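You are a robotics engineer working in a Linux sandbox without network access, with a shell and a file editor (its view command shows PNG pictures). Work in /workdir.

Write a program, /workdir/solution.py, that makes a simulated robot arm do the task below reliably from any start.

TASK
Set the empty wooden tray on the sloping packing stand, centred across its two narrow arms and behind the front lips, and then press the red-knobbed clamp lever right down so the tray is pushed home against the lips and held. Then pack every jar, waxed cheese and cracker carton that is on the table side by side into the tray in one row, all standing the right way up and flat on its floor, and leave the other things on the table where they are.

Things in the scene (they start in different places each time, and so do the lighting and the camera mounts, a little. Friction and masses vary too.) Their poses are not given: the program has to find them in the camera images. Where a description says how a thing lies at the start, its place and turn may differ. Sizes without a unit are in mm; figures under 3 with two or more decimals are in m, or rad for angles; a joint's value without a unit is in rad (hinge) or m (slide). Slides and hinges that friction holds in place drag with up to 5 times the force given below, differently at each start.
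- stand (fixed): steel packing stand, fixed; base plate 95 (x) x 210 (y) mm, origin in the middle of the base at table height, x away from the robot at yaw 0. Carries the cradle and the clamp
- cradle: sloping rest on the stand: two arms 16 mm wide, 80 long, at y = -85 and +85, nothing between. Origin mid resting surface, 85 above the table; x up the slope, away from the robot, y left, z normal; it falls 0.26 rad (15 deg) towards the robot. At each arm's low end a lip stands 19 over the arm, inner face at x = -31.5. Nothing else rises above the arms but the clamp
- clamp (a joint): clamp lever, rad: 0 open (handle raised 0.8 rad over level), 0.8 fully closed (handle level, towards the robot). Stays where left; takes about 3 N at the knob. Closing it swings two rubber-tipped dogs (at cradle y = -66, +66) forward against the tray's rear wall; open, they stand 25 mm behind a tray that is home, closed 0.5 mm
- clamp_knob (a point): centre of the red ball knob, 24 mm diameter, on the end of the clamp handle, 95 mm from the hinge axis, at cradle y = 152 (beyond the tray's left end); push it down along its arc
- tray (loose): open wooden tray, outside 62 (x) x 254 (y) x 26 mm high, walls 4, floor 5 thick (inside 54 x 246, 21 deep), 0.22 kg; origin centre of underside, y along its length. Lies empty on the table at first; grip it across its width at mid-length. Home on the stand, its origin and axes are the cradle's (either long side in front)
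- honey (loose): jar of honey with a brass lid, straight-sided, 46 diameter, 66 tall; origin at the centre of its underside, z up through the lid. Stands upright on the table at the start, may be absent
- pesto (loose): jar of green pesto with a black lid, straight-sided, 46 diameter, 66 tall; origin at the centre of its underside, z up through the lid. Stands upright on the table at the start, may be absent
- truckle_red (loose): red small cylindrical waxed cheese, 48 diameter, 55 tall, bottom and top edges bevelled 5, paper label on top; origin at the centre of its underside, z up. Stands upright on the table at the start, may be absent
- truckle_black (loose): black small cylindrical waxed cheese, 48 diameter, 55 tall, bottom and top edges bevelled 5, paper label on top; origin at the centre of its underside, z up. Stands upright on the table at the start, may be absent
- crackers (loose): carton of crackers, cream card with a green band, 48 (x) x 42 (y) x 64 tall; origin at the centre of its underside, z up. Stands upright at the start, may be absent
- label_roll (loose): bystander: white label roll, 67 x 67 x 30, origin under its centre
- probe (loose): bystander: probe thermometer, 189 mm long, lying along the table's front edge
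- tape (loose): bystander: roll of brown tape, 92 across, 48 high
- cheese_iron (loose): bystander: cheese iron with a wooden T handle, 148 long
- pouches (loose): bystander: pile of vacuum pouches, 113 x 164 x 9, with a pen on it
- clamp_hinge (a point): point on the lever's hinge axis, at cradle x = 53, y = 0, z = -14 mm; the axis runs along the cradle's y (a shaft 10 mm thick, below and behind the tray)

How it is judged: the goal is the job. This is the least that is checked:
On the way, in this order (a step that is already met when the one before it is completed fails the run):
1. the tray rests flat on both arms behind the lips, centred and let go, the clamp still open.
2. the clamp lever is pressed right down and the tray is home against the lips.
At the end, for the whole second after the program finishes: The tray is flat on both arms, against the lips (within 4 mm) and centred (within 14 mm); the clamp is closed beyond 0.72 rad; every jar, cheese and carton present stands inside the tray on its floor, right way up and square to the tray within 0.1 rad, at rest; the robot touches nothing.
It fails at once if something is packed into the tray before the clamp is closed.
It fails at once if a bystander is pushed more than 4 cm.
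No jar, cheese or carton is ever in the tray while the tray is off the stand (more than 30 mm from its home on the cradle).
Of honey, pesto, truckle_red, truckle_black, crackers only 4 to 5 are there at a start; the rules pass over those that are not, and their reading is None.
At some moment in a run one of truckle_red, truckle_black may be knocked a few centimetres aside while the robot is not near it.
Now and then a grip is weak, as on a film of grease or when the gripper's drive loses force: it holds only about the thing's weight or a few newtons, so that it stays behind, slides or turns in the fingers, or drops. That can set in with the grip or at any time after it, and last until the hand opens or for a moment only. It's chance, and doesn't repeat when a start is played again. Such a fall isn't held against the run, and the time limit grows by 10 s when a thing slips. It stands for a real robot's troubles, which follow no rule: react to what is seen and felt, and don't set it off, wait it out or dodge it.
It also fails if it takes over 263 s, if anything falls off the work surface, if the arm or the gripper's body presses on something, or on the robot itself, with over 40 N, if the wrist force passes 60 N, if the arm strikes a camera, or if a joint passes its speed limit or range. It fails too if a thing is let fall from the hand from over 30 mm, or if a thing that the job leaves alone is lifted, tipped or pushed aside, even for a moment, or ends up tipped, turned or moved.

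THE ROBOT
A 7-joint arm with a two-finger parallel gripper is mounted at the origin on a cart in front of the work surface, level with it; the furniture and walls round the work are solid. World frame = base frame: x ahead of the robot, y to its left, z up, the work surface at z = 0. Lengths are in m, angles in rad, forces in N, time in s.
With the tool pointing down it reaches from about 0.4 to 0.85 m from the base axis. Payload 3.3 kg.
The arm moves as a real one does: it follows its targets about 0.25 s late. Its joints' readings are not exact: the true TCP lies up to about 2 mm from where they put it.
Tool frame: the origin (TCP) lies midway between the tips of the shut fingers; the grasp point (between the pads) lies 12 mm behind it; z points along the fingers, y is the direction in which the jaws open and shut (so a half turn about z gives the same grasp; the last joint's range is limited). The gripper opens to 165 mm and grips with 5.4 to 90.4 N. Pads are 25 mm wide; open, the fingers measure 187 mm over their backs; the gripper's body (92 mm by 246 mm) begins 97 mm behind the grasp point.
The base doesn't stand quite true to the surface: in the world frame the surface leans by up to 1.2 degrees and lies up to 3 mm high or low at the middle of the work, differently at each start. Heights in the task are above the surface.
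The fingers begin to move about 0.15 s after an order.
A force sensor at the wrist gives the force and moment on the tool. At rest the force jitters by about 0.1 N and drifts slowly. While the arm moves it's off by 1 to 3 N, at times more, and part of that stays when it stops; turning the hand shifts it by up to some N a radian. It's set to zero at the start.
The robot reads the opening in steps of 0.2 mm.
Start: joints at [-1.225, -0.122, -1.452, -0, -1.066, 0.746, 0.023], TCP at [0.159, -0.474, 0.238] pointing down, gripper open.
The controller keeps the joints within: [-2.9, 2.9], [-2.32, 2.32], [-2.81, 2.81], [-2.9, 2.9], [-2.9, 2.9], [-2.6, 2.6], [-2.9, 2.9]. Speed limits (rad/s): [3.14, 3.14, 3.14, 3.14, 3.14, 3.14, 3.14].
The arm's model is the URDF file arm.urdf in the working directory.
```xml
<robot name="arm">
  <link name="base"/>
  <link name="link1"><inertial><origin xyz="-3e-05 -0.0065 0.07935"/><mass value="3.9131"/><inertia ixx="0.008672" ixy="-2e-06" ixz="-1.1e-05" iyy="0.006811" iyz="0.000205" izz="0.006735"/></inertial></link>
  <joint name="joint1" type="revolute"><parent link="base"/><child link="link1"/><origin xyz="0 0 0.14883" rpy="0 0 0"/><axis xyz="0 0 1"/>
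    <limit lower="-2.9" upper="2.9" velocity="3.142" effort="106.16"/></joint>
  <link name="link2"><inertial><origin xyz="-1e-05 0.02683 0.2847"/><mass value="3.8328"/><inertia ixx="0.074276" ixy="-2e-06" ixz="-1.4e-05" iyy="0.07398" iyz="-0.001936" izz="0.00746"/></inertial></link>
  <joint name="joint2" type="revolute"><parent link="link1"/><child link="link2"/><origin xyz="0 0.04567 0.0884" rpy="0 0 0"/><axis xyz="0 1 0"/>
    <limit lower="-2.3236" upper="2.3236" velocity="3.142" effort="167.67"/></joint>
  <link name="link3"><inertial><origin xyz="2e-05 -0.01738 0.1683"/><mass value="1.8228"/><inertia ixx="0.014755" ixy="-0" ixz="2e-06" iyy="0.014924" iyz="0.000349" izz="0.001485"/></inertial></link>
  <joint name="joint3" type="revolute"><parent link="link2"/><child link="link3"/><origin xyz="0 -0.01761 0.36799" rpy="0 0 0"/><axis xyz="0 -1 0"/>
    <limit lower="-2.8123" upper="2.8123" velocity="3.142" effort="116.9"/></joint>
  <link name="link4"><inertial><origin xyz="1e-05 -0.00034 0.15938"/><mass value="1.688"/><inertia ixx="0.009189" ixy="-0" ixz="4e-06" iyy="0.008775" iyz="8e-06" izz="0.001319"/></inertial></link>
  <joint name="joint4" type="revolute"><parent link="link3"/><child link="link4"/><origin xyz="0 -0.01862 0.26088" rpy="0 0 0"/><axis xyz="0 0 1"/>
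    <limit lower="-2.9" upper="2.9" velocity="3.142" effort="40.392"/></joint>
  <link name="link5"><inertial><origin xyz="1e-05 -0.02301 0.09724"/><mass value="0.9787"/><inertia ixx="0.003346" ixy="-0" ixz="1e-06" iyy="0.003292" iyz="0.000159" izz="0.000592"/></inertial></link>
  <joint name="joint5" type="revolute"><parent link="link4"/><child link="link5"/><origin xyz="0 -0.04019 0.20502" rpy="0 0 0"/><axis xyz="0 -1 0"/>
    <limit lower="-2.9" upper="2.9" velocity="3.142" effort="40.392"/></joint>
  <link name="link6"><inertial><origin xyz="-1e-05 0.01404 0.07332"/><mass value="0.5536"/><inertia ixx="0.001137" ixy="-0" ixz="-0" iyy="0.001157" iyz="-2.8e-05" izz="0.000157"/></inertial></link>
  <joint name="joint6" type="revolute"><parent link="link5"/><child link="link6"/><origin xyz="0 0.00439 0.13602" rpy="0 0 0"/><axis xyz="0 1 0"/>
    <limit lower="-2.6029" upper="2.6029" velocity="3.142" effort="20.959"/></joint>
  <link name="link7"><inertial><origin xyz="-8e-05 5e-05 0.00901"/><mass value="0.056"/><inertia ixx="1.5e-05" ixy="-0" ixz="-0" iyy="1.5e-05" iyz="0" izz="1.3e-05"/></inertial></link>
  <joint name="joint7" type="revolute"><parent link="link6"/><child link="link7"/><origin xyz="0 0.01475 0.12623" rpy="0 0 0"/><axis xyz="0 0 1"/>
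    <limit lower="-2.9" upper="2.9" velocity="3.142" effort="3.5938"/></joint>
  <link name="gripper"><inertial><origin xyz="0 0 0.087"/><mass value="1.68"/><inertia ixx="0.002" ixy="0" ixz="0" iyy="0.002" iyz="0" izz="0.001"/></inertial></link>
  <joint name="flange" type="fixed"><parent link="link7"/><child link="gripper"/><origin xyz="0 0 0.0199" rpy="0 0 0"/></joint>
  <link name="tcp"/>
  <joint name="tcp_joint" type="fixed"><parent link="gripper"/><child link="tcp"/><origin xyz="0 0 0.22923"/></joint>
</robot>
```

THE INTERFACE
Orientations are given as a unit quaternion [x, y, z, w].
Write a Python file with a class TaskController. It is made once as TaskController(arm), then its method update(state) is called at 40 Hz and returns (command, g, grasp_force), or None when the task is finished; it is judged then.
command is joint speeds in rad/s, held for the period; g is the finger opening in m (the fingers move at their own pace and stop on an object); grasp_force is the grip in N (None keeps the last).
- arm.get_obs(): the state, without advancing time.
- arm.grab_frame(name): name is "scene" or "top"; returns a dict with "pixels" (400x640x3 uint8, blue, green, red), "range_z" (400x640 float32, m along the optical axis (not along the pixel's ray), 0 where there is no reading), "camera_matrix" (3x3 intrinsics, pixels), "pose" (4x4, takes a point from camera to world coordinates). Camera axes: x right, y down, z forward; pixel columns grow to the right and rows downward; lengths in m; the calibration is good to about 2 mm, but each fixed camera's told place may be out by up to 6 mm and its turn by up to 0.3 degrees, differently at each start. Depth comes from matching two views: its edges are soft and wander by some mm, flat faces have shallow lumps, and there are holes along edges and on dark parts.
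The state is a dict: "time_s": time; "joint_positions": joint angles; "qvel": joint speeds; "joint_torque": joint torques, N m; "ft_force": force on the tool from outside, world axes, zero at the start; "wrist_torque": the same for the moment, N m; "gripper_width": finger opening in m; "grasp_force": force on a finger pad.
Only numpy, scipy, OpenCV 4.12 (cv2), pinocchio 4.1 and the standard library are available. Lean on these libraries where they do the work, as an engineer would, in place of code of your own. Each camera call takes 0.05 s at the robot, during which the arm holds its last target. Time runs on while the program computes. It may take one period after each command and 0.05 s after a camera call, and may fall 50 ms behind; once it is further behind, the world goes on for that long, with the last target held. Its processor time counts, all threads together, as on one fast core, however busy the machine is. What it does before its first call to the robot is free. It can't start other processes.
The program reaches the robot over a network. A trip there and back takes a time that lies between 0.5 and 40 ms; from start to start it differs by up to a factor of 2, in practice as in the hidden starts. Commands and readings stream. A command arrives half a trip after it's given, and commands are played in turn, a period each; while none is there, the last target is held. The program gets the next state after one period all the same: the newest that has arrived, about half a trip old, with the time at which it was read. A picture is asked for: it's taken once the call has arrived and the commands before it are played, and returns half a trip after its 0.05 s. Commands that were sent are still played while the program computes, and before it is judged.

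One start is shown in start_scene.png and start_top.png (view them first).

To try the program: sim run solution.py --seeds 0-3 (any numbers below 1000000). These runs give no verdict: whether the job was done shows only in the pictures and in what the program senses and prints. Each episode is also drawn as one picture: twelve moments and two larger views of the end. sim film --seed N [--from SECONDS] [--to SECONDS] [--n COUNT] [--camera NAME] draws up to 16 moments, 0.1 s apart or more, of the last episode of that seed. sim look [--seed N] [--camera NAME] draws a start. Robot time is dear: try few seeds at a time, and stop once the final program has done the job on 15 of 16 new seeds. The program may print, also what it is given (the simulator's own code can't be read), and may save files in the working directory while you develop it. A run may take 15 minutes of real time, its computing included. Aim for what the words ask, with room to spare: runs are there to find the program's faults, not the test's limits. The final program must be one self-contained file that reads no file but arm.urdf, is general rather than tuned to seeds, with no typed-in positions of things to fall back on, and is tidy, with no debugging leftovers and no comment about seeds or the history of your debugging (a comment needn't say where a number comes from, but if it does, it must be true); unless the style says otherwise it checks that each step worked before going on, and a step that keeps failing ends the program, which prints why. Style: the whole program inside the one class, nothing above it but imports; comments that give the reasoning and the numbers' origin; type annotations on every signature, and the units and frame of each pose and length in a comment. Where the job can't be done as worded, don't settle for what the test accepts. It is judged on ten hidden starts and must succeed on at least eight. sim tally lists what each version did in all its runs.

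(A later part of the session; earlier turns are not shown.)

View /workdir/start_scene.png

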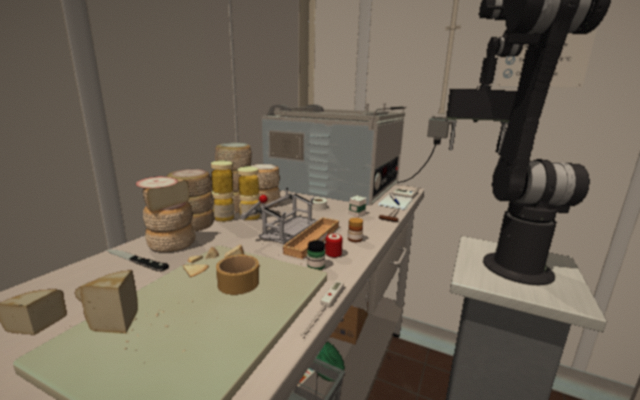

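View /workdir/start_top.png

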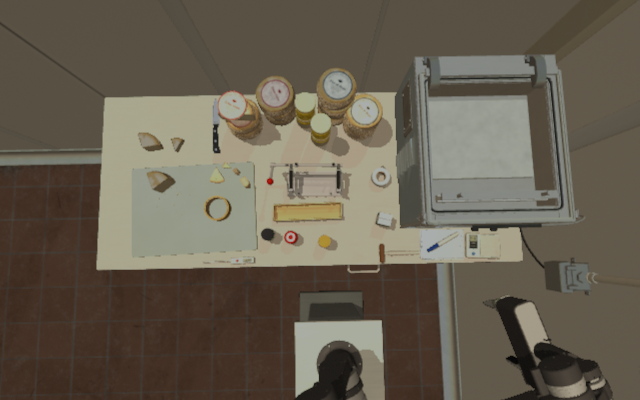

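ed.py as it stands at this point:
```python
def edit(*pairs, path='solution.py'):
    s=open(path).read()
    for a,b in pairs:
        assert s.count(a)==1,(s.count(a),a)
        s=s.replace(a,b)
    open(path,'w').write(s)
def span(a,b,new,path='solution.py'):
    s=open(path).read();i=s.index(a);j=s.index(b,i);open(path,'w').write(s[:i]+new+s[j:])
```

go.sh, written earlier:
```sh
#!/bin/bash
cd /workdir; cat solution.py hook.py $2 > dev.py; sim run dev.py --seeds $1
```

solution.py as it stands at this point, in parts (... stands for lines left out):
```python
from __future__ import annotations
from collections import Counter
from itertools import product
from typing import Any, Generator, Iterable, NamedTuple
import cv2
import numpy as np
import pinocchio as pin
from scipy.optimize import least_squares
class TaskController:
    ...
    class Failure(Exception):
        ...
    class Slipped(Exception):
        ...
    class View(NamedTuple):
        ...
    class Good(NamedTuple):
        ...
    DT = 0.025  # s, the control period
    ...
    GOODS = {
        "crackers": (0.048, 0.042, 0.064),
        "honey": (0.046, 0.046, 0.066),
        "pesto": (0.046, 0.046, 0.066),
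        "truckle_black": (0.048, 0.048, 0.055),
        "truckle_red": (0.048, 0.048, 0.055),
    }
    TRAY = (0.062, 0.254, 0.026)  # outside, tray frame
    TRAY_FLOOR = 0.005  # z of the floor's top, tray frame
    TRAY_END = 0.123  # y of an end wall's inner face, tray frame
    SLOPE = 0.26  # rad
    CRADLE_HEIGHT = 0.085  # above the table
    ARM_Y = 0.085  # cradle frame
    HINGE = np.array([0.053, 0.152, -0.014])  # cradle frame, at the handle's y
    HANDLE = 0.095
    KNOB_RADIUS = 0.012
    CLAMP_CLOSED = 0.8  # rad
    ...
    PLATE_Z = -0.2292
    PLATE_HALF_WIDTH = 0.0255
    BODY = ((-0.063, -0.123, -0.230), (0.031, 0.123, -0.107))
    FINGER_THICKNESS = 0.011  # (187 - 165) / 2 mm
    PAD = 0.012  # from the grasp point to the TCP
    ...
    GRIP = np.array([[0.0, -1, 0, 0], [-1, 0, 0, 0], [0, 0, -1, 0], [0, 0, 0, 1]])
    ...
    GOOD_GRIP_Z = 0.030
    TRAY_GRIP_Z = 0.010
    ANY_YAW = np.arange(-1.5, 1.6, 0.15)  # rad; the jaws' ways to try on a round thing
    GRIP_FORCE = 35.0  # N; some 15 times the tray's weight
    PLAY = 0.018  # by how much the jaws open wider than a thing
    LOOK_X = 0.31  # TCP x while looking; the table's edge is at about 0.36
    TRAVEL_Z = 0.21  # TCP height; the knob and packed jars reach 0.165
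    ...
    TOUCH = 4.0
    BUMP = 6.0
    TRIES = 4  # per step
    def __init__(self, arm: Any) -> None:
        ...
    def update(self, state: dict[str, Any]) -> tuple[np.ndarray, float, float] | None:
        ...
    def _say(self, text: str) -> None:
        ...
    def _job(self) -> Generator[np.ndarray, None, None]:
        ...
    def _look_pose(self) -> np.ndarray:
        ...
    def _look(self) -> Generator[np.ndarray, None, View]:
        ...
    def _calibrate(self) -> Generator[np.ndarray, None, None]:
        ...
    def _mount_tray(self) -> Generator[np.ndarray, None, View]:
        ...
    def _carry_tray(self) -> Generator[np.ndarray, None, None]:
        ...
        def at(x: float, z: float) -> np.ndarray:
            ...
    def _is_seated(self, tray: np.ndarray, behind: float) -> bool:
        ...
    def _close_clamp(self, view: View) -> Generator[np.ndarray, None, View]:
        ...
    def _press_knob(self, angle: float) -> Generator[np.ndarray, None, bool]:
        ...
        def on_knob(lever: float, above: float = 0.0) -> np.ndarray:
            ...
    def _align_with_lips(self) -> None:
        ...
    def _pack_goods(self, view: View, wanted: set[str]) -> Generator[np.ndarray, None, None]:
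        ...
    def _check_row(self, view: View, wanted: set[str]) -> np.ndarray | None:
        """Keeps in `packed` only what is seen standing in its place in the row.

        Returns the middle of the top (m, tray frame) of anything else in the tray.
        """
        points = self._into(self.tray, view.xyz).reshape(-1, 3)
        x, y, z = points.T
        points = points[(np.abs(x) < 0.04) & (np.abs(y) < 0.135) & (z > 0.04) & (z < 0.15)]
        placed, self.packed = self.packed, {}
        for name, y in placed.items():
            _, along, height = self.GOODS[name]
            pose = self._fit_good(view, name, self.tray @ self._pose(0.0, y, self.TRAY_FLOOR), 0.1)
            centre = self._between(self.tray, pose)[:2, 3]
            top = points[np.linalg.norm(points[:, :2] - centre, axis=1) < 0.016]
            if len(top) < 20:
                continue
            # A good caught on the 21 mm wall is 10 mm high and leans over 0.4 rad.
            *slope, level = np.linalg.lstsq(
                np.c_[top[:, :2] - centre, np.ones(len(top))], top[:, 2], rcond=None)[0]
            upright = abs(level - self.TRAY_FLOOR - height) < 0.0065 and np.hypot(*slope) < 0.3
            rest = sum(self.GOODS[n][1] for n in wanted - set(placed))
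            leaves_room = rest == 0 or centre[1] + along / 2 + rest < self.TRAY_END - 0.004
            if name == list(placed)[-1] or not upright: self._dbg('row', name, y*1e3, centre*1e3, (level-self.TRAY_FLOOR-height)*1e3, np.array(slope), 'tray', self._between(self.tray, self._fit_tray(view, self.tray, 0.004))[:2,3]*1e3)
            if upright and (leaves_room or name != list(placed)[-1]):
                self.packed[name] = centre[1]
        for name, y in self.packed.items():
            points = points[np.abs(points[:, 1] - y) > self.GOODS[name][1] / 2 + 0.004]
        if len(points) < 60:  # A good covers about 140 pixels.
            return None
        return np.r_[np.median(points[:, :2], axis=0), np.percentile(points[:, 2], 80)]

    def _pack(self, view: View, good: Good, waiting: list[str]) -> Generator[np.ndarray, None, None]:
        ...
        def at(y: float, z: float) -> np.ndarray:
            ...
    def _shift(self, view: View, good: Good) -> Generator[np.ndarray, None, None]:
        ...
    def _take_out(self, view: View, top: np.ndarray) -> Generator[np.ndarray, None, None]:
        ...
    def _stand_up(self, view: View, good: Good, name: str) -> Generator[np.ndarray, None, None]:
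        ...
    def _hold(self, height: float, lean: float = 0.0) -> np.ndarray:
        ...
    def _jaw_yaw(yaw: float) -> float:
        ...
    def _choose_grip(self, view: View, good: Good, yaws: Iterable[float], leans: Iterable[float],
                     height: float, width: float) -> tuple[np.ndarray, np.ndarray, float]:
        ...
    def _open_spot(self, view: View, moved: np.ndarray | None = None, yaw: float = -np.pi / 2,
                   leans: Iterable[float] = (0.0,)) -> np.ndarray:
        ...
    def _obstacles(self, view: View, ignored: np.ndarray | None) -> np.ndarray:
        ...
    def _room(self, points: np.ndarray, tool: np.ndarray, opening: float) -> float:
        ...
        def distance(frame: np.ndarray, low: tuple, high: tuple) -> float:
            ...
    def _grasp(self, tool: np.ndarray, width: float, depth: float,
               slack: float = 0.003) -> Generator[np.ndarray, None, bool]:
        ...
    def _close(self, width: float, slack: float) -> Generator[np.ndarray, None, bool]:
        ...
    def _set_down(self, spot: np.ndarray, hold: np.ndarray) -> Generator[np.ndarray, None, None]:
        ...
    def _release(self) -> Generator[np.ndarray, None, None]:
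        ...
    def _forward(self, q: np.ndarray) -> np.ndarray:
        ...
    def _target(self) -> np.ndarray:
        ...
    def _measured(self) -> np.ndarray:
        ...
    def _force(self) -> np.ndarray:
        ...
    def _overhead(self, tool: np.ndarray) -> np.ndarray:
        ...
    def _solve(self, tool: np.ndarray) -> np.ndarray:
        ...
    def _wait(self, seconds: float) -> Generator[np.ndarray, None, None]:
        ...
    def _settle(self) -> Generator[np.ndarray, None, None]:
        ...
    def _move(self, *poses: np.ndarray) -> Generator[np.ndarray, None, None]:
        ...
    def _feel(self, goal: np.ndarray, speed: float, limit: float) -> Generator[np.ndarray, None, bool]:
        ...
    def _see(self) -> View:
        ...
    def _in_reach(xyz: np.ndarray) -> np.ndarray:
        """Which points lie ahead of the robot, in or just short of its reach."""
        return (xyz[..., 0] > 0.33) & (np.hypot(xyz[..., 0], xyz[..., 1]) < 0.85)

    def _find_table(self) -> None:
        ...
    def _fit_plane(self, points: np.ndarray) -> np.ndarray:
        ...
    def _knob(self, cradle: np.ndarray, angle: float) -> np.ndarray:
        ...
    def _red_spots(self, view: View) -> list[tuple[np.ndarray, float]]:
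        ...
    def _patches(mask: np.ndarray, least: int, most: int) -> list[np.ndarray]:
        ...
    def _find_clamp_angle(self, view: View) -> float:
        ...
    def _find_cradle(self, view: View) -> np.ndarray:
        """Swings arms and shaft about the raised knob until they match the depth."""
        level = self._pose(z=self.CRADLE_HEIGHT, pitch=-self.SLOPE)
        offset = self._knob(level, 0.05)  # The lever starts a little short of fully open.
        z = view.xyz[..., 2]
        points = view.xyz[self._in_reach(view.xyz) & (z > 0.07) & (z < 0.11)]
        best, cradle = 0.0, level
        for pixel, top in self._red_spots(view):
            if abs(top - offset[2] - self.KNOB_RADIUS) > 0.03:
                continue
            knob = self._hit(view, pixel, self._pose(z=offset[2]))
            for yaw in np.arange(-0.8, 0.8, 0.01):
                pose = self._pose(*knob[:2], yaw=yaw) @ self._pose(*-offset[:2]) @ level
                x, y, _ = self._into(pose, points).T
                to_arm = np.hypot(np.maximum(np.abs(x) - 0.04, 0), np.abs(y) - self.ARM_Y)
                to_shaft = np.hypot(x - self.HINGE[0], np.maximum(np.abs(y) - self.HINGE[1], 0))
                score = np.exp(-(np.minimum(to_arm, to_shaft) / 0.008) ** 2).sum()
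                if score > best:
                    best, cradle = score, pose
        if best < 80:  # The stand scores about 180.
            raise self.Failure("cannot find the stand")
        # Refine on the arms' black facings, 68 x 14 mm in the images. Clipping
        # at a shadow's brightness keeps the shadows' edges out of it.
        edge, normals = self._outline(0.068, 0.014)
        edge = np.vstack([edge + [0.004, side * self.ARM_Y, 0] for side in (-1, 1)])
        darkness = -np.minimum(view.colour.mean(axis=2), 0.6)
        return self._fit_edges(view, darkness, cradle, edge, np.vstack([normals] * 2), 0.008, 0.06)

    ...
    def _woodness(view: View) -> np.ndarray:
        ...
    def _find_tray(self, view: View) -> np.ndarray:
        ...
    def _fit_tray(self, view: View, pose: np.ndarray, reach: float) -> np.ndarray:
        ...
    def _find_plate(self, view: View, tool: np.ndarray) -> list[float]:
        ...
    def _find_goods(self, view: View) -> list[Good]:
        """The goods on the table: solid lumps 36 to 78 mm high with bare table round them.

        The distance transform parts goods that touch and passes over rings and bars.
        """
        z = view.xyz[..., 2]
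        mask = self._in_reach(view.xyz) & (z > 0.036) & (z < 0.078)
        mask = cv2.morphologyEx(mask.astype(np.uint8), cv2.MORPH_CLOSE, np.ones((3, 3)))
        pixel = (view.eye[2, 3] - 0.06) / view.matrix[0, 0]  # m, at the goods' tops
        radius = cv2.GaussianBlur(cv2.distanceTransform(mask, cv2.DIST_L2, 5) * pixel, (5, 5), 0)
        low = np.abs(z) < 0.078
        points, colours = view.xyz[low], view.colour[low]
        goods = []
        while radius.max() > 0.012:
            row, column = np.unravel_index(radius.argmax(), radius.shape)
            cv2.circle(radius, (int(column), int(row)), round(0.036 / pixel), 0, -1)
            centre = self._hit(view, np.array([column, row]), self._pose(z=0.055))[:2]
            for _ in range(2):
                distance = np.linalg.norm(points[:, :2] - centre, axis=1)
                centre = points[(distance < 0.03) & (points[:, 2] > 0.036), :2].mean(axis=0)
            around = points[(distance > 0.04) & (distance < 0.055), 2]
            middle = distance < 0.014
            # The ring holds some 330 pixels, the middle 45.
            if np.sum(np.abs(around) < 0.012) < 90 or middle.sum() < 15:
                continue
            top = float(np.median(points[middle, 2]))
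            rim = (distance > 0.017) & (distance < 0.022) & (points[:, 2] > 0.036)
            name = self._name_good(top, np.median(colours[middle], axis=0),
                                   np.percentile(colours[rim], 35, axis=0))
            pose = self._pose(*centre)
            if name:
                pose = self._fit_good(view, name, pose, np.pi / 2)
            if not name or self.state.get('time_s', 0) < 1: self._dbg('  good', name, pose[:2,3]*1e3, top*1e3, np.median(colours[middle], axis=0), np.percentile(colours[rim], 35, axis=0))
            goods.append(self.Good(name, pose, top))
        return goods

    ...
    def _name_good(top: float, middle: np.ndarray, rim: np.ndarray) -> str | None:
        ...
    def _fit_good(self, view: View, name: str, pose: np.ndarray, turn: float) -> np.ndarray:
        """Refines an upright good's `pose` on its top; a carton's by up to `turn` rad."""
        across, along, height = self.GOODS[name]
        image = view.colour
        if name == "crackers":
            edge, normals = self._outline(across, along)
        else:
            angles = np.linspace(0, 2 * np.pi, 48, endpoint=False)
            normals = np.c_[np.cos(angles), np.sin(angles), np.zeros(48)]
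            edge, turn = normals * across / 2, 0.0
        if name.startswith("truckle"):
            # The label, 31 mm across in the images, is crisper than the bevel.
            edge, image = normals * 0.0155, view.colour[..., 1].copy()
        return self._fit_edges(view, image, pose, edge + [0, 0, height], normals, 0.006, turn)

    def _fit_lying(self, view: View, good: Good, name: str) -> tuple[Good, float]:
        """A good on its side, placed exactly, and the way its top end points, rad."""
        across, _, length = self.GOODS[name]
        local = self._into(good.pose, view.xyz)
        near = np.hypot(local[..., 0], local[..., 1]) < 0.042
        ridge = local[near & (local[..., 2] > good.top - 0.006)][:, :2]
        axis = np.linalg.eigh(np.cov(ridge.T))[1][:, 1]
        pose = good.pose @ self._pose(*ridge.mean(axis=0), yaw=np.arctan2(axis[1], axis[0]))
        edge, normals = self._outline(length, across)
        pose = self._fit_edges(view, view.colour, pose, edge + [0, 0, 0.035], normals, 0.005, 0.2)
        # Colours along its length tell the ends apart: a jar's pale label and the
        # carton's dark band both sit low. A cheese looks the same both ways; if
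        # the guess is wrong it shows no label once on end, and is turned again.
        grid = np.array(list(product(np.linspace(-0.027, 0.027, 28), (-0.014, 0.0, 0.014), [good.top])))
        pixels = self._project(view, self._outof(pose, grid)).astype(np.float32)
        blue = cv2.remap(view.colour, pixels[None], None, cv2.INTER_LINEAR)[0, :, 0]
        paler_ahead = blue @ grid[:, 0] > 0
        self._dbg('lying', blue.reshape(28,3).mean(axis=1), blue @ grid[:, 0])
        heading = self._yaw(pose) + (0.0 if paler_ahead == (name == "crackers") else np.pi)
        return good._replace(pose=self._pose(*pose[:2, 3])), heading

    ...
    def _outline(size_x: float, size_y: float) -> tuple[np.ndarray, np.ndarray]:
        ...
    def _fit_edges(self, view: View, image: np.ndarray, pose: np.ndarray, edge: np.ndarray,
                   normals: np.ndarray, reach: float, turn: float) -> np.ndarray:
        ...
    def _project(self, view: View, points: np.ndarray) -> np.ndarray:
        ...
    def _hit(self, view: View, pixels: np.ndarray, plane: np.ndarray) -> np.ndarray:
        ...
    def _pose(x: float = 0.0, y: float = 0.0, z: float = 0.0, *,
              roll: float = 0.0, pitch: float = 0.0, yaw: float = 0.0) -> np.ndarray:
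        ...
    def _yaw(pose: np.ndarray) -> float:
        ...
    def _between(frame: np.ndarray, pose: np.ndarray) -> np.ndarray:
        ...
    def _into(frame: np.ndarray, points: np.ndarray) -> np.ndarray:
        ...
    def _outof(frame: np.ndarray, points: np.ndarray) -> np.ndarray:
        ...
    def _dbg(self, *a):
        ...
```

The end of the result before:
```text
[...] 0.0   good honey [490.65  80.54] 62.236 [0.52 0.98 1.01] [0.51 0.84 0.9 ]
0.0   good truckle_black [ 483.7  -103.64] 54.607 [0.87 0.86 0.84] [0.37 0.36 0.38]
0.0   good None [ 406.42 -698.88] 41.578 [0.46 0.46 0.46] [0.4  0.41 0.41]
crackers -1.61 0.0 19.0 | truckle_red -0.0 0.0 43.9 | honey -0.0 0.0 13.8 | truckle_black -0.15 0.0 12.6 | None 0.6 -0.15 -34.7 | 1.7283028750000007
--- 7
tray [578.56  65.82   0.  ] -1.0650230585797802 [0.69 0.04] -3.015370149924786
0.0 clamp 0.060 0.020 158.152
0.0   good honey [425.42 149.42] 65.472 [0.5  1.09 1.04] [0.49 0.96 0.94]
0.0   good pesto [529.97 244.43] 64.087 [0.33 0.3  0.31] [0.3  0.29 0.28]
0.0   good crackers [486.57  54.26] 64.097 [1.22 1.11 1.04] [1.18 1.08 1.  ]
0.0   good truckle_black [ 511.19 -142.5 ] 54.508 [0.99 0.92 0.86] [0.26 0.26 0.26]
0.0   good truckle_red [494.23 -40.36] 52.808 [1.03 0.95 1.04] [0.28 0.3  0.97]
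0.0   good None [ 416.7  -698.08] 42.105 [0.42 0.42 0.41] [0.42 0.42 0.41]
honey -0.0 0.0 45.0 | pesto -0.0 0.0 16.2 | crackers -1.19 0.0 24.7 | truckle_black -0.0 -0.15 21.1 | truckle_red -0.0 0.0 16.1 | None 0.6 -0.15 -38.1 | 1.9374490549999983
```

```bash
cd /workdir; python3 - <<'E'
from ed import *
edit(('''        """Which points lie ahead of the robot, in or just short of its reach."""
        return (xyz[..., 0] > 0.33) & (np.hypot(xyz[..., 0], xyz[..., 1]) < 0.85)''','''        """Which points lie within 45 degrees of ahead, in or just short of reach."""
        x, y = xyz[..., 0], xyz[..., 1]
        return (x > 0.33) & (x > np.abs(y)) & (np.hypot(x, y) < 0.85)'''))
E
time ./go.sh 1-4 | grep -v " good [a-z]\| pack the\| plate "
```

```text
seed 1: ran (110.4 s, 2.24 s of it while the program computed)
  peaks (forces smoothed over 0.04 s; joint_speed as a share of its limit): {'wrist_N': 23.53, 'joint_speed': 0.6}
  printed:
    6.5 calib [-2.72  6.21 -7.47] [ 3.65  7.64 -6.55  7.28]
    14.1 tray down -1.041
    16.0 lips True 1.615
    19.6 tray in cradle [ 2.5  -1.04  0.  ] -0.086
    19.6 clamp 0.110 0.040 153.434
    25.5 pressed 0.890 [-6.51  0.96 20.52] -2.730
    27.4 clamp 0.800 0.650 88.628
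    27.4 tray in cradle [ 2.63 -1.05  0.  ] -0.149
    27.4 miss -0.738
    27.4 pick crackers [451.83 167.53] -0.442 0.000 0.040
    38.8 placed 0.180 -101.803 4.018 spare 16.000 False
    41.6 row crackers -101.803 [   1.25 -101.8 ] -1.676 [-0.1   0.14] tray [-0.25  0.25]
    41.6 pick honey [507.39 250.63] -0.000 0.000 0.036
    [ 47.1 s] poor grip: 46 mm wide, 12 N
    49.9   good None [735.93 134.65] 72.726 [0.81 0.8  0.79] [0.71 0.74 0.69]
    49.9 row crackers -101.803 [   1.25 -101.8 ] -1.389 [-0.04  0.12] tray [-0.25  0.25]
    49.9 pick honey [505.85 250.88] -0.000 0.000 0.036
    62.0 placed 0.374 -57.870 4.001 spare 15.803 False
    64.7 row honey -57.870 [ -4.25 -58.62] -2.517 [ 0.12 -0.  ] tray [0. 0.]
    64.7 pick pesto [ 482.66 -133.85] -0.000 -0.149 0.023
    77.0 placed -0.121 -10.764 1.892 spare 16.620 False
    79.8 row pesto -10.764 [  0.25 -11.76] -3.049 [-0.13 -0.11] tray [ 0.   -0.75]
    79.8 pick truckle_black [421.59 135.05] -0.000 0.000 0.045
    88.1 WEAK 13.036 0.048 [669.43 100.41 166.45]
    91.3 placed -0.102 35.685 5.594 spare 15.764 False
    94.0 row truckle_black 35.685 [ 1.   35.43] -1.367 [-0.1  -0.07] tray [ 0.   -0.75]
    94.0 pick truckle_red [441.29 -23.82] -0.000 0.000 0.045
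    106.0 placed -0.062 91.277 1.671 spare 15.565 False
    108.8   good None [750.99 -13.84] 58.618 [0.79 0.79 0.77] [0.84 0.87 0.86]
    108.8 row truckle_red 91.277 [ 0.75 91.53] -1.733 [ 0.04 -0.12] tray [ 0.   -0.75]
    108.8 clamp 0.800 0.650 93.614
    108.8 tray in cradle [ 2.63 -1.8   0.  ] -0.149
    [108.8 s] done: packed crackers, honey, pesto, truckle_black, truckle_red
    LOG 46381
seed 2: ran (64.62 s, 1.27 s of it while the program computed)
  peaks (forces smoothed over 0.04 s; joint_speed as a share of its limit): {'wrist_N': 23.26, 'joint_speed': 0.57}
  printed:
    6.6 calib [4.08 1.61 3.98] [-3.81 -3.4  -0.98 -4.51]
    14.4 tray down -1.089
    16.5 lips True 0.298
    19.9 tray in cradle [ 2.7  -0.46  0.  ] 0.124
    19.9 clamp 0.110 0.040 154.189
    26.1 pressed 0.910 [-6.79 -1.29 20.05] -3.801
    28.0 clamp 0.800 0.630 91.470
    28.0 tray in cradle [ 2.79 -0.46  0.  ] 0.138
    28.0 miss -2.199
    28.0 pick crackers [465.82 -43.89] -0.605 0.000 0.036
    [ 32.8 s] poor grip: 48 mm wide, 10 N
    35.0 pick crackers [466.55 -43.79] -0.597 0.000 0.036
    46.0 placed -0.212 -100.823 2.248 spare 16.000 False
    48.6 row crackers -100.823 [  -0.01 -100.07] -4.084 [0.08 0.05] tray [-0.25 -1.  ]
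    48.6 pick honey [450.74 202.77] -0.000 0.000 0.045
    57.3 WEAK 15.674 0.046 [651.8   53.2  165.57]
    60.1 placed -0.353 -55.141 6.792 spare 14.072 False
    62.6 row honey -55.141 [ -1.5  -57.39] -4.336 [-0.18  0.18] tray [-0.25 -1.25]
    62.6 pick pesto [712.12  27.46] -1.050 0.000 -0.014
    62.6 shift -0.900 0.000 -0.014
    [ 62.6 s] giving up: there is no room for the hand round one of the goods
    LOG 96860
seed 3: ran (109.52 s, 1.9 s of it while the program computed)
  peaks (forces smoothed over 0.04 s; joint_speed as a share of its limit): {'wrist_N': 23.21, 'joint_speed': 0.63}
  printed:
    6.8 calib [-0.1  -3.38  0.16] [-0.42 -0.16  3.33 -0.15]
    14.6 tray down -0.835
    16.5 lips True 1.504
    20.0 tray in cradle [2.95 0.52 0.  ] 0.494
    20.0 clamp 0.100 0.040 155.061
    25.9 pressed 0.875 [-5.97  0.87 20.42] -2.439
    27.7 clamp 0.800 0.670 92.465
    27.7 tray in cradle [ 3.    0.76 -0.  ] 0.417
    27.7 miss -1.611
    27.7 pick crackers [437.55 187.28] -1.415 0.000 0.010
    39.3 placed 1.011 -101.266 1.550 spare 16.000 False
    42.0 row crackers -101.266 [   1.25 -102.52] -3.081 [0.03 0.09] tray [-0.25 -0.75]
    42.0 pick honey [ 496.36 -157.03] -0.000 -0.149 0.014
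    [ 47.6 s] poor grip: 46 mm wide, 9 N
    50.4 row crackers -102.516 [   1.25 -102.52] -2.442 [-0.    0.13] tray [-0.25 -0.75]
    50.4 pick honey [ 495.07 -156.94] -0.000 -0.149 0.014
    62.1 placed -0.159 -56.871 3.472 spare 16.516 False
    64.8 row honey -56.871 [ -3.   -61.62] -0.846 [-0.07  0.08] tray [-0.25 -3.  ]
    64.8 pick pesto [501.68 235.46] -0.000 0.000 0.036
    76.9 placed -0.153 -15.200 1.555 spare 19.621 False
    79.5 row pesto -15.200 [ -1.75 -11.45] -4.213 [-0.14 -0.1 ] tray [ 0.   -2.75]
    79.5 pick truckle_black [411.34  51.23] -0.000 0.000 0.018
    91.0 placed -0.223 37.931 2.786 spare 15.450 False
    93.7 row truckle_black 37.931 [-2.5  39.43] -1.628 [-0.04 -0.05] tray [ 0.   -2.75]
    93.7 pick truckle_red [428.81 107.83] -0.000 0.000 0.045
    105.2 placed -0.190 93.209 2.724 spare 11.569 False
    107.9 row truckle_red 93.209 [-2.   94.71] 0.343 [-0.05  0.02] tray [ 0.25 -5.  ]
    107.9 clamp 0.800 0.670 93.459
    107.9 tray in cradle [ 3.28 -4.49  0.  ] 0.197
    [107.9 s] done: packed crackers, honey, pesto, truckle_black, truckle_red
    LOG 17444
seed 4: ran (112.91 s, 2.23 s of it while the program computed)
  peaks (forces smoothed over 0.04 s; joint_speed as a share of its limit): {'wrist_N': 23.04, 'joint_speed': 0.6}
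  printed:
    6.5 calib [-4.95  1.18 -8.83] [ 5.12  8.62 -1.91  9.02]
    14.3 tray down -1.658
    16.3 lips True 0.877
    19.7 tray in cradle [ 3.44 -0.03 -0.  ] -0.700
    19.7 clamp 0.110 0.030 152.433
    25.4 pressed 0.862 [-5.38  1.74 20.05] -0.406
    27.2 clamp 0.800 0.610 91.938
    27.2 tray in cradle [ 3.34  0.18 -0.  ] -0.646
    27.2 miss -2.920
    27.2 pick crackers [ 504.49 -157.54] -0.679 -0.149 -0.013
    27.2 shift -0.150 -0.149 0.011
    32.9 spot 0.021 [ 0.53 -0.06]
    40.3 pick crackers [523.86 -57.4 ] -1.039 0.000 0.019
    51.3 placed -0.158 -101.798 2.656 spare 16.000 False
    53.8 row crackers -101.798 [  -1.25 -101.05] -3.062 [-0.02 -0.14] tray [ 0.   -1.75]
    53.8 pick honey [443.58  63.64] -0.000 0.000 0.045
    65.7 placed -0.090 -56.862 3.070 spare 15.048 False
    68.2 row honey -56.862 [ -4.25 -59.86] -2.239 [-0.06 -0.04] tray [ 0.25 -1.5 ]
    68.2 pick pesto [482.99 250.57] -0.000 0.000 0.027
    80.3 placed 0.162 -13.164 2.793 spare 17.862 False
    82.9 row pesto -13.164 [ -0.5  -11.91] -2.872 [-0.03 -0.01] tray [ 0.25 -1.5 ]
    82.9 pick truckle_black [441.48 -20.73] -0.000 0.000 0.045
    94.6 placed 0.540 36.564 2.960 spare 15.914 False
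    97.2 row truckle_black 36.564 [-0.75 36.31] -0.338 [-0.1  -0.02] tray [ 0.25 -1.75]
    97.2 pick truckle_red [468.52 174.14] -0.000 0.000 0.041
    108.6 placed -0.131 91.641 2.769 spare 14.686 False
    111.2 row truckle_red 91.641 [-1.5  91.39] -3.371 [ 0.02 -0.07] tray [ 0.5  -1.51]
    111.2 clamp 0.800 0.610 93.703
    111.2 tray in cradle [ 3.83 -1.33 -0.  ] -0.998
    [111.2 s] done: packed crackers, honey, pesto, truckle_black, truckle_red
    LOG 94391
seed 1 drawn, picture: /workdir/pics/film_15_1.png
seed 2 drawn, picture: /workdir/pics/film_15_2.png
seed 3 drawn, picture: /workdir/pics/film_15_3.png
seed 4 drawn, picture: /workdir/pics/film_15_4.png
4 run

real	6m20.480s
user	0m0.074s
sys	0m0.043s
```

```bash
cd /workdir; cat > rl.py <<'E'
import pickle,numpy as np
from solution import TaskController as TC
def load(k,C=TC):
    d=pickle.load(open(f'data/r{k}.pkl','rb'));c=C(None);c.table_told=d['told'];c.table=d['table'];c.cradle=d['cradle'];c.tray=d['tray'];c.state={'time_s':5}
    V=[]
    for t,col,xyz,eye,K in d['views']:
        K=K.copy();K[0,2]-=190;K[1,2]-=80;V.append((t,TC.View(col.astype('f4'),xyz.astype('f8'),eye,K)))
    return c,V,d
E
cat > off3.py <<'E'
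from rl import *
import cv2
np.set_printoptions(precision=1,suppress=True,linewidth=200)
class Arm:
    def __init__(s,d): s.d=d;s.i=0
    def grab_frame(s,n): s.i+=1; return s.d[n][s.i%4]
a=np.linspace(0,2*np.pi,48,endpoint=False);N=np.c_[np.cos(a),np.sin(a),0*a]
def fits(c,v,name,pose):
    out=[]
    eye=c._into(pose,v.eye[:3,3]);w=(N@eye)/eye[2]*.066
    g=v.colour[...,1].copy()
    for r,zf in ((.023,.066),(.023,0.),(.023,.03),(.022,.03),(.022,0)):
        e=N*r;e[:,2]=np.where(w>.001,zf,.066)
        out.append(c._fit_edges(v,v.colour,pose,e,N,.006,0))
    return out
R=[];ims=[]
def crop(c,v,pose):
    X,Y=np.meshgrid(np.arange(.035,-.035,-.00035),np.arange(.035,-.035,-.00035),indexing='ij')
    p=c._project(v,c._outof(pose,np.dstack([X,Y,0*X+.066]))).astype('f')
    im=np.clip(cv2.remap(v.colour,p,None,cv2.INTER_CUBIC)*190,0,255).astype('u1')[:200,:200].copy();cv2.circle(im,(100,100),66,(255,255,0),1);return im
for i in range(8):
    c=TC(Arm(pickle.load(open(f'data/s{i}.pkl','rb'))));c.state={'time_s':5};c._find_table();v=c._see()
    for g in c._find_goods(v):
        l=c._into(g.pose,v.xyz);d=l[(np.hypot(l[...,0],l[...,1])<.035)&(l[...,2]>g.top-.008)].mean(0)[:2]
        off=(g.pose[:2,3]-v.eye[:2,3])*1e3
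        if g.name in('honey','pesto'):
            F=fits(c,v,g.name,g.pose);R.append((g.name,off[1],[(p[1,3]-g.pose[1,3]-d[1])*1e3 for p in F]));ims.append(crop(c,v,F[1]))
        else:R.append((g.name[:7],off[1],[-d[1]*1e3]))
for n in ('truckle','cracker','honey','pesto'):
    x=np.array([r[1] for r in R if r[0]==n]);y=np.array([r[2] for r in R if r[0]==n]);p=np.polyfit(x/200,y,1);print(n,'slope/200mm',p[0],'const',p[1],'sd',(y-np.outer(x/200,p[0])-p[1]).std(0))
for k in (46381,17444,94391):
    c,V,d=load(k);v=V[-1][1];print({n:round(y*1e3,1) for n,y in d['packed'].items()})
    for n in('honey','pesto'):
        F=fits(c,v,n,c.tray@c._pose(0,d['packed'][n],.005));print(n,[c._between(c.tray,p)[:2,3]*1e3 for p in F]);ims.append(crop(c,v,F[1]))
ims+=[ims[0]*0]*(-len(ims)%7)
cv2.imwrite('pics/t.png',np.vstack([np.hstack(ims[i:i+7]) for i in range(0,len(ims),7)]))
E
python3 off3.py
```

View /workdir/pics/t.png

```text
truckle slope/200mm [0.7] const [0.8] sd [0.6]
cracker slope/200mm [0.9] const [1.3] sd [1.9]
honey slope/200mm [-3.   1.  -1.  -0.7  0.9] const [1.9 1.5 1.4 2.  1.5] sd [1.7 1.2 1.2 1.8 1.2]
pesto slope/200mm [-2.2 -0.6 -1.2 -0.5  0.2] const [1.4 1.8 1.6 1.6 1.7] sd [1.2 1.7 1.5 1.3 1.5]
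{'crackers': np.float64(-102.6), 'honey': np.float64(-60.1), 'pesto': np.float64(-11.8), 'truckle_black': np.float64(35.4), 'truckle_red': np.float64(91.5)}
honey [array([ -4. , -60.1]), array([ -1.7, -61.4]), array([ -4.3, -60.6]), array([ -5.5, -61.1]), array([ -5.3, -61.4])]
pesto [array([  0.5, -11.8]), array([ -1. , -13.3]), array([ -0.8, -12.8]), array([ -0.8, -12.3]), array([ -1. , -13.3])]
{'crackers': np.float64(-103.0), 'honey': np.float64(-61.6), 'pesto': np.float64(-11.4), 'truckle_black': np.float64(39.4), 'truckle_red': np.float64(94.7)}
honey [array([ -3. , -61.6]), array([ -3.7, -62.1]), array([ -2.7, -61.1]), array([ -2.2, -60.4]), array([ -3.8, -61.9])]
pesto [array([ -1.8, -11.4]), array([ -5. , -13.7]), array([ -3.3, -11.9]), array([ -3.3, -11.9]), array([ -4.2, -12.4])]
{'crackers': np.float64(-101.5), 'honey': np.float64(-59.6), 'pesto': np.float64(-12.2), 'truckle_black': np.float64(36.3), 'truckle_red': np.float64(91.4)}
honey [array([ -3.8, -59.6]), array([ -3.2, -59.6]), array([ -6. , -60.6]), array([ -5.8, -60.4]), array([ -7. , -61.6])]
pesto [array([ -0.5, -12.2]), array([ -2.3, -13.4]), array([ -1.5, -12.4]), array([ -1.5, -12.7]), array([ -2.5, -13.7])]
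```

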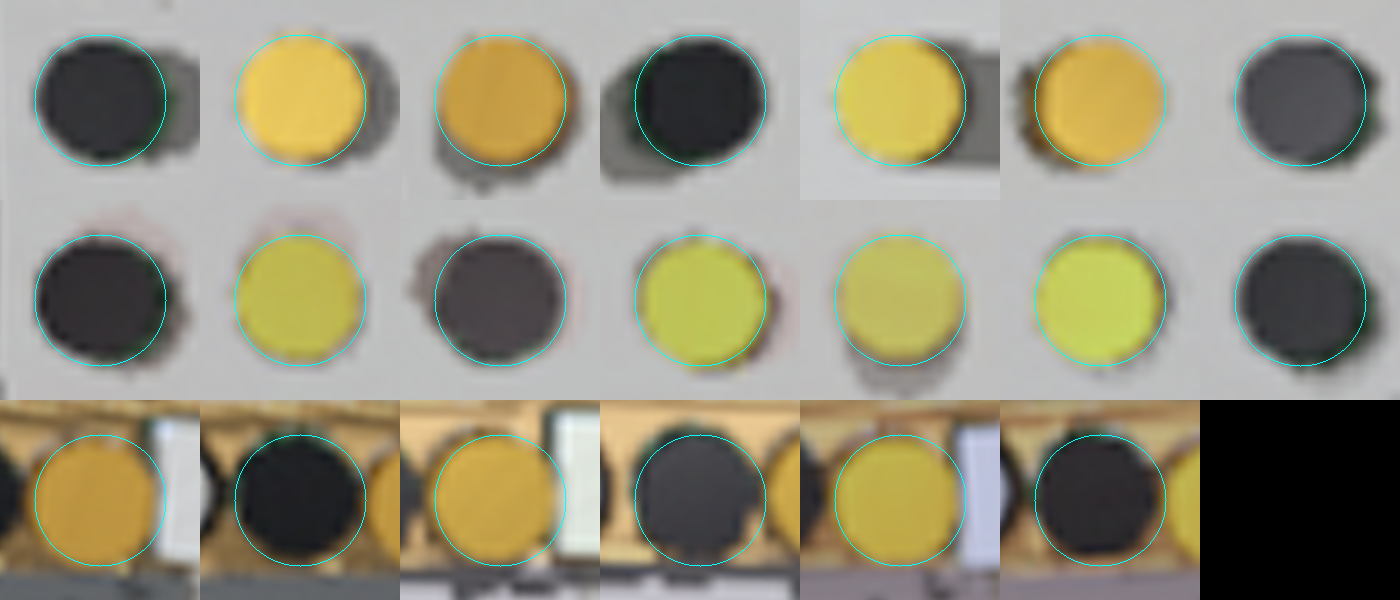

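```bash
cd /workdir; python3 - <<'E'
from ed import *
span("        image = view.colour\n        if name == \"crackers\":","    def _fit_lying",'''        if name == "crackers":
            edge, normals = self._outline(across, along)
            edge[:, 2] = height
            return self._fit_edges(view, view.colour, pose, edge, normals, 0.006, turn)
        angles = np.linspace(0, 2 * np.pi, 48, endpoint=False)
        normals = np.c_[np.cos(angles), np.sin(angles), np.zeros(48)]
        if name.startswith("truckle"):
            # The label, 31 mm across in the images, is crisper than the bevel.
            image, edge = view.colour[..., 1].copy(), normals * 0.0155 + [0, 0, height]
        else:
            # The lid shows 44 mm across. Where the jar's side faces the camera,
            # the outline runs round its foot; the lid's edge is faint there.
            image, edge = view.colour, normals * 0.022
            facing = normals @ self._into(pose, view.eye[:3, 3]) > 0.022
            edge[:, 2] = np.where(facing, 0.0, height)
        return self._fit_edges(view, image, pose, edge, normals, 0.006, 0.0)

''')
edit(('''        mask = self._in_reach(view.xyz) & (z > 0.036) & (z < 0.078)
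''','''        x, y, _ = np.moveaxis(self._into(self.cradle, view.xyz), 2, 0)
        on_stand = (x > -0.045) & (x < 0.075) & (y > -0.135) & (y < 0.17)
        mask = self._in_reach(view.xyz) & ~on_stand & (z > 0.036) & (z < 0.078)
'''),
('''        points = self._into(self.tray, view.xyz).reshape(-1, 3)
''','''        # Nothing but friction keeps the tray from being nudged along its length.
        nudge = self._between(self.tray, self._fit_tray(view, self.tray, 0.005))[1, 3]
        self.tray = self.tray @ self._pose(y=nudge)
        points = self._into(self.tray, view.xyz).reshape(-1, 3)
'''),
("centre, axis=1) < 0.016]\n            if len(top) < 20:","centre, axis=1) < 0.015]\n            if len(top) < 30:  # of about 60 pixels"),
("np.hypot(*slope) < 0.3\n","np.hypot(*slope) < 0.38\n"),
("abs(level - self.TRAY_FLOOR - height) < 0.0065","-0.008 < level - self.TRAY_FLOOR - height < 0.004"),
("            # A good caught on the 21 mm wall is 10 mm high and leans over 0.4 rad.\n","            # Caught on the 21 mm wall, a good stands high or leans over 0.45 rad.\n            # The depth's soft edges make so small a top read about 2 mm low.\n"),
("                self.packed[name] = centre[1]\n","                # The brass lid is hard to tell from the wood; erring towards the\n                # free end keeps the next good from shoving this one.\n                self.packed[name] = max(centre[1], y - nudge)\n"),
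(", 'tray', self._between(self.tray, self._fit_tray(view, self.tray, 0.004))[:2,3]*1e3)",", 'tray', nudge*1e3)"),
("edge + [0.004, side","edge + [0.0065, side"))
E
cat > inj.py <<'E'


_Logged = TaskController
class TaskController(_Logged):
    """Test only: lets go of a good mid-carry."""
    def _pack(s, view, good, waiting):
        if not hasattr(s,'_plan'):
            r=np.random.default_rng(int(abs(s._views[0][3][0,3])*1e9)+SALT)
            s._plan={n:r.uniform(*WHEN) for n in r.choice(waiting,2,replace=False)}; print('PLAN',s._plan)
        s._delay=s._plan.pop(good.name,None); s._t0=None
        yield from super()._pack(view, good, waiting)
    def update(s, st):
        r=super().update(st)
        if r is not None and getattr(s,'_delay',None):
            if s.holding and s._t0 is None: s._t0=st['time_s']
            if s._t0 and 0<st['time_s']-s._t0-s._delay<.3: return r[0],.052,r[2]
        return r
SALT=0; WHEN=(.8,4.5)
E
time ./go.sh 5-8 inj.py | grep -v " good [a-z]\| plate \| clamp 0"
```

```text
seed 5: ran (171.1 s, 3.29 s of it while the program computed)
  peaks (forces smoothed over 0.04 s; joint_speed as a share of its limit): {'wrist_N': 23.04, 'joint_speed': 0.63}
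  printed:
    6.4 calib [-1.5   0.01 -2.3 ] [ 1.5   2.34 -0.24  2.25]
    14.2 tray down -0.806
    15.9 lips True 2.544
    19.4 tray in cradle [ 4.3  -1.39  0.  ] 0.250
    25.4 pressed 0.890 [-5.3  -1.25 20.1 ] -2.979
    27.2 tray in cradle [ 4.45  2.18 -0.  ] -0.025
    27.2 miss -1.446
    [ 27.2 s] pack the crackers
    PLAN {np.str_('honey'): 3.8681839126613644, np.str_('truckle_red'): 0.8128639902550671}
    27.2 pick crackers [426.73 127.2 ] -2.233 0.000 0.015
    39.9 placed -0.019 -100.617 3.687 spare 16.000 False
    42.5 row crackers -100.617 [  0.75 -94.87] 1.053 [-0.03 -0.07] tray -3.750
    [ 42.5 s] pack the honey
    42.5 pick honey [462.37 201.82] -0.000 0.000 0.044
    52.1 WEAK 0.000 0.047 [652.52   0.2  145.22]
    52.5 placed 0.229 -43.535 29.817 spare 8.867 True
    [ 52.5 s] it does not go in; setting it down to grip it afresh
    53.1 spot 0.045 [0.45 0.16]
    59.8 row crackers -94.867 [  0.   -94.87] 0.554 [ 0.01 -0.05] tray -0.005
    [ 59.8 s] pack the honey
    59.8 pick honey [448.85 164.29] -0.000 0.000 0.045
    71.5 placed -0.130 -50.095 3.564 spare 8.862 False
    74.1 row honey -50.095 [ -6.   -53.59] -2.825 [0.04 0.14] tray 0.000
    [ 74.1 s] pack the pesto
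    74.1 pick pesto [437.27  43.2 ] -0.000 0.000 0.045
    85.7 placed -0.116 -2.860 3.077 spare 8.095 False
    88.4 row pesto -2.860 [-4.5  -4.11] -1.532 [-0.08 -0.02] tray 0.000
    [ 88.4 s] pack the truckle_black
    88.4 pick truckle_black [ 525.37 -184.14] -0.150 -0.149 0.003
    88.4 shift -0.300 -0.389 0.012
    94.2 spot 0.045 [0.45 0.04]
    102.2 row pesto -2.860 [-4.5  -4.11] -2.322 [-0.04 -0.06] tray -0.000
    [102.2 s] pack the truckle_black
    102.2 pick truckle_black [445.57  45.39] -0.000 0.000 0.045
    113.7 placed 0.502 45.504 2.894 spare 6.860 False
    116.4 row truckle_black 45.504 [-2.5  44.75] -1.299 [ 0.13 -0.01] tray -0.000
    [116.4 s] pack the truckle_red
    116.4 pick truckle_red [439.91 -93.83] -0.000 0.000 0.024
    122.6 WEAK 0.000 0.049 [442.81 -93.38 158.8 ]
    [123.0 s] it slipped from the fingers
    125.4   good None [549.08 -92.78] 53.707 [0.27 0.31 1.01] [0.22 0.25 0.95]
    125.4 row truckle_black 45.504 [-2.5  44.75] -1.618 [ 0.04 -0.  ] tray -0.000
    [125.4 s] stand the truckle_red up
    125.4 standup [549.08 -92.78] 0.054 0.000 0.012
    125.4 spot 0.021 [0.47 0.16]
    155.4 row truckle_black 45.504 [-2.5  44.75] -1.306 [ 0.07 -0.07] tray -0.000
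    [155.4 s] pack the truckle_red
    155.4 pick truckle_red [466.68 168.31] -0.000 0.000 0.041
    166.8 placed -0.141 96.132 2.961 spare 5.496 False
    169.5 row truckle_red 96.132 [-2.5  99.88] -3.296 [ 0.03 -0.13] tray -4.247
    169.5 tray in cradle [ 4.2  -5.82 -0.  ] -0.818
    [169.5 s] done: packed crackers, honey, pesto, truckle_black, truckle_red
    LOG 49672
seed 6: ran (43.63 s, 0.22 s of it while the program computed)
  peaks (forces smoothed over 0.04 s; joint_speed as a share of its limit): {'wrist_N': 23.58, 'joint_speed': 0.57}
  printed:
    6.4 calib [-0.28 -0.8   4.56] [ 0.15 -4.33  0.75 -4.79]
    14.1 tray down -1.319
    15.7 lips True 4.332
    19.2 tray in cradle [ 6.02 -0.24  0.  ] 0.280
    25.1 pressed 0.882 [-6.14  1.19 20.52] -2.000
    26.9 tray in cradle [ 6.23 -0.24 -0.  ] 0.294
    [ 26.9 s] the tray is not clamped home
    30.1 pressed 0.875 [-4.99 -0.06 20.28] -2.663
    32.0 tray in cradle [ 6.23 -0.24 -0.  ] 0.294
    [ 32.0 s] the tray is not clamped home
    35.2 pressed 0.875 [-5.17 -0.14 20.12] -2.698
    37.0 tray in cradle [6.54 0.26 0.  ] 0.231
    [ 37.0 s] the tray is not clamped home
    40.3 pressed 0.875 [-5.04 -0.15 20.26] -2.700
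    42.1 tray in cradle [ 6.05 -0.74 -0.  ] 0.231
    [ 42.1 s] the tray is not clamped home
    [ 42.1 s] giving up: could not clamp the tray home
    LOG 84169
seed 7: ran (215.62 s, 3.17 s of it while the program computed)
  peaks (forces smoothed over 0.04 s; joint_speed as a share of its limit): {'wrist_N': 23.06, 'joint_speed': 0.59}
  printed:
    6.4 calib [ 0.41  1.13 -0.11] [-0.24  0.96 -1.06 -0.73]
    14.1 tray down -1.252
    16.0 lips True 1.519
    19.4 tray in cradle [ 4.56 -0.51  0.  ] 0.658
    25.6 pressed 0.897 [-7.42 -1.17 20.08] -2.730
    27.5 tray in cradle [ 4.62 -0.51  0.  ] 0.768
    27.5 miss -3.746
    [ 27.5 s] pack the crackers
    PLAN {np.str_('crackers'): 4.08437689926288, np.str_('honey'): 3.0956471289440257}
    27.5 pick crackers [486.69  54.14] -1.186 0.000 0.025
    36.4 WEAK 0.000 0.049 [668.12 -55.99 145.12]
    36.7 placed 0.628 -94.469 29.583 spare 16.000 True
    [ 36.7 s] it does not go in; setting it down to grip it afresh
    37.2 spot 0.045 [0.52 0.08]
    [ 44.4 s] pack the crackers
    44.4 pick crackers [525.36  84.02] -1.546 0.000 0.045
    56.0 placed -0.161 -100.705 1.778 spare 16.000 False
    58.7 row crackers -100.705 [ -0.24 -98.96] -3.379 [-0.07  0.02] tray -1.245
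    [ 58.7 s] pack the honey
    58.7 pick honey [425.32 150.16] -0.000 0.000 0.045
    67.4 WEAK 0.000 0.047 [670.32  -9.35 165.9 ]
    [ 67.8 s] it slipped from the fingers
    70.4 row crackers -98.963 [ -3.25 -99.46] -3.250 [-0.11  0.01] tray 0.242
    76.3 spot 0.045 [0.46 0.06]
    84.2   good None [460.73  57.42] 45.694 [1.04 1.06 1.04] [0.17 0.46 0.76]
    84.2 row crackers -99.205 [ -3.25 -99.71] -2.517 [-0.04 -0.  ] tray 0.250
    [ 84.2 s] pack the pesto
    84.2 pick pesto [531.48 247.04] -0.000 0.000 0.032
    96.3 placed -0.154 -54.816 1.614 spare 13.455 False
    98.9   good None [461.63  58.8 ] 43.909 [1.04 1.06 1.04] [0.14 0.45 0.74]
    98.9 row pesto -54.816 [ -1.25 -55.07] -4.845 [-0.08  0.07] tray -0.005
    [ 98.9 s] pack the truckle_black
    98.9 pick truckle_black [ 511.14 -142.69] 0.150 -0.149 0.014
    110.9 placed 0.156 -6.376 1.430 spare 12.811 False
    113.5   good None [461.15  57.  ] 45.063 [1.04 1.06 1.04] [0.17 0.48 0.77]
    113.5 row truckle_black -6.376 [-0.25 -5.63] 1.150 [-0.02  0.  ] tray -0.005
    [113.5 s] pack the truckle_red
    113.5 pick truckle_red [445.9 -64.9] -0.000 0.000 0.045
    125.3 placed -0.020 43.694 1.242 spare 10.626 False
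    127.9   good None [459.65  52.96] 44.993 [0.79 0.95 0.98] [0.35 0.77 0.87]
    127.9 row truckle_red 43.694 [-0.25 45.19] 0.013 [-0.08  0.03] tray -0.255
    [127.9 s] stand the honey up
    127.9 lying [0.39 0.37 0.37 0.33 0.28 0.21 0.14 0.12 0.11 0.13 0.2  0.32 0.61 0.93 0.85 0.79 0.9  0.99 1.06 1.09 1.09 1.09 1.08 0.94 0.78 0.54 0.36 0.23] 0.273
    127.9 standup [464.6   52.78] 0.045 4.715 0.045
    127.9 spot 0.019 [0.48 0.16]
    149.7 row truckle_red 45.194 [-0.25 44.94] -0.366 [-0.12  0.08] tray 0.240
    [149.7 s] pack the honey
    149.7 pick honey [482.18 153.7 ] -0.000 0.000 0.039
    161.6 placed -0.121 95.925 1.520 spare 8.046 False
    164.3 row honey 95.925 [ -5.5  102.67] -6.148 [ 0.19 -0.82] tray -0.740
    170.2 spot 0.045 [ 0.46 -0.04]
    177.8 row truckle_red 45.694 [-2.25 45.19] 0.076 [-0.08  0.08] tray 0.755
    [177.8 s] pack the honey
    177.8 pick honey [470.57 -40.56] -0.000 0.000 0.045
    189.7 placed -0.208 96.127 1.340 spare 7.806 False
    192.3 row honey 96.127 [-2.5  95.13] -2.679 [ 0.03 -0.43] tray -0.240
    198.2 spot 0.045 [ 0.46 -0.04]
    205.8 row truckle_red 45.444 [-2.   44.69] -0.357 [-0.05  0.01] tray 0.005
    [205.8 s] pack the honey
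    205.8 pick honey [469.8  -40.73] -0.000 0.000 0.045
    [211.3 s] poor grip: 46 mm wide, 5 N
    214.1 row truckle_red 45.439 [-2.   44.69] 0.476 [-0.13  0.05] tray 0.005
    [214.1 s] giving up: could not pack the honey
    LOG 94093
seed 8: ran (126.06 s, 2.17 s of it while the program computed)
  peaks (forces smoothed over 0.04 s; joint_speed as a share of its limit): {'wrist_N': 23.16, 'joint_speed': 0.63}
  printed:
    6.5 calib [-1.54 -1.1   3.7 ] [ 1.34 -3.56  0.86 -3.86]
    14.2 tray down -1.303
    15.9 lips True 2.985
    19.4 tray in cradle [ 4.25 -0.4  -0.  ] -0.007
    25.4 pressed 0.910 [-6.16 -0.85 20.25] -4.083
    27.2 tray in cradle [ 4.32 -0.26 -0.  ] -0.007
    27.2 miss -0.848
    [ 27.2 s] pack the crackers
    PLAN {np.str_('truckle_red'): 3.025656744757895, np.str_('crackers'): 1.6708013680281915}
    27.2 pick crackers [ 508.93 -179.42] -0.327 -0.149 -0.000
    27.2 shift 0.300 -0.389 0.020
    33.4 spot 0.045 [0.43 0.03]
    [ 41.0 s] pack the crackers
    41.0 pick crackers [429.92  28.24] -1.603 0.000 0.045
    52.7 placed -0.008 -99.280 2.570 spare 62.000 False
    55.4 row crackers -99.280 [  1.01 -93.53] -2.220 [-0.04 -0.17] tray -3.247
    [ 55.4 s] pack the pesto
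    55.4 pick pesto [438.37 207.54] -0.000 0.000 0.018
    67.6 placed -0.221 -46.777 1.943 spare 53.529 False
    70.3 row pesto -46.777 [ -4.   -47.53] -3.481 [-0.07  0.05] tray 0.002
    [ 70.3 s] pack the truckle_black
    70.3 pick truckle_black [465.36 151.31] -0.000 0.000 0.039
    81.9 placed -0.096 3.098 2.062 spare 50.780 False
    84.6 row truckle_black 3.098 [-2.5   2.35] -0.842 [ 0.01 -0.01] tray 0.753
    [ 84.6 s] pack the truckle_red
    84.6 pick truckle_red [ 445.94 -100.74] -0.000 0.000 0.021
    93.1 WEAK 0.006 0.049 [638.87  64.21 165.52]
    [ 93.5 s] it slipped from the fingers
    96.2 row truckle_black 2.348 [-2.5   2.85] -0.545 [-0.1   0.01] tray -0.003
    102.2 spot 0.045 [ 0.43 -0.05]
    110.2 row truckle_black 2.848 [-2.5   2.85] -1.179 [ 0.01 -0.01] tray -0.000
    [110.2 s] pack the truckle_red
    110.2 pick truckle_red [434.92 -51.39] -0.000 0.000 0.045
    121.7 placed -0.190 54.593 2.659 spare 48.152 False
    124.4 row truckle_red 54.593 [-2.25 53.34] -1.938 [-0.16 -0.1 ] tray -0.003
    124.4 tray in cradle [ 4.58 -2.76 -0.  ] -0.470
    [124.4 s] done: packed crackers, pesto, truckle_black, truckle_red
    LOG 61575
seed 5 drawn, picture: /workdir/pics/film_19_5.png
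seed 6 drawn, picture: /workdir/pics/film_19_6.png
seed 7 drawn, picture: /workdir/pics/film_19_7.png
seed 8 drawn, picture: /workdir/pics/film_19_8.png
4 run

real	11m39.661s
user	0m0.052s
sys	0m0.015s
```

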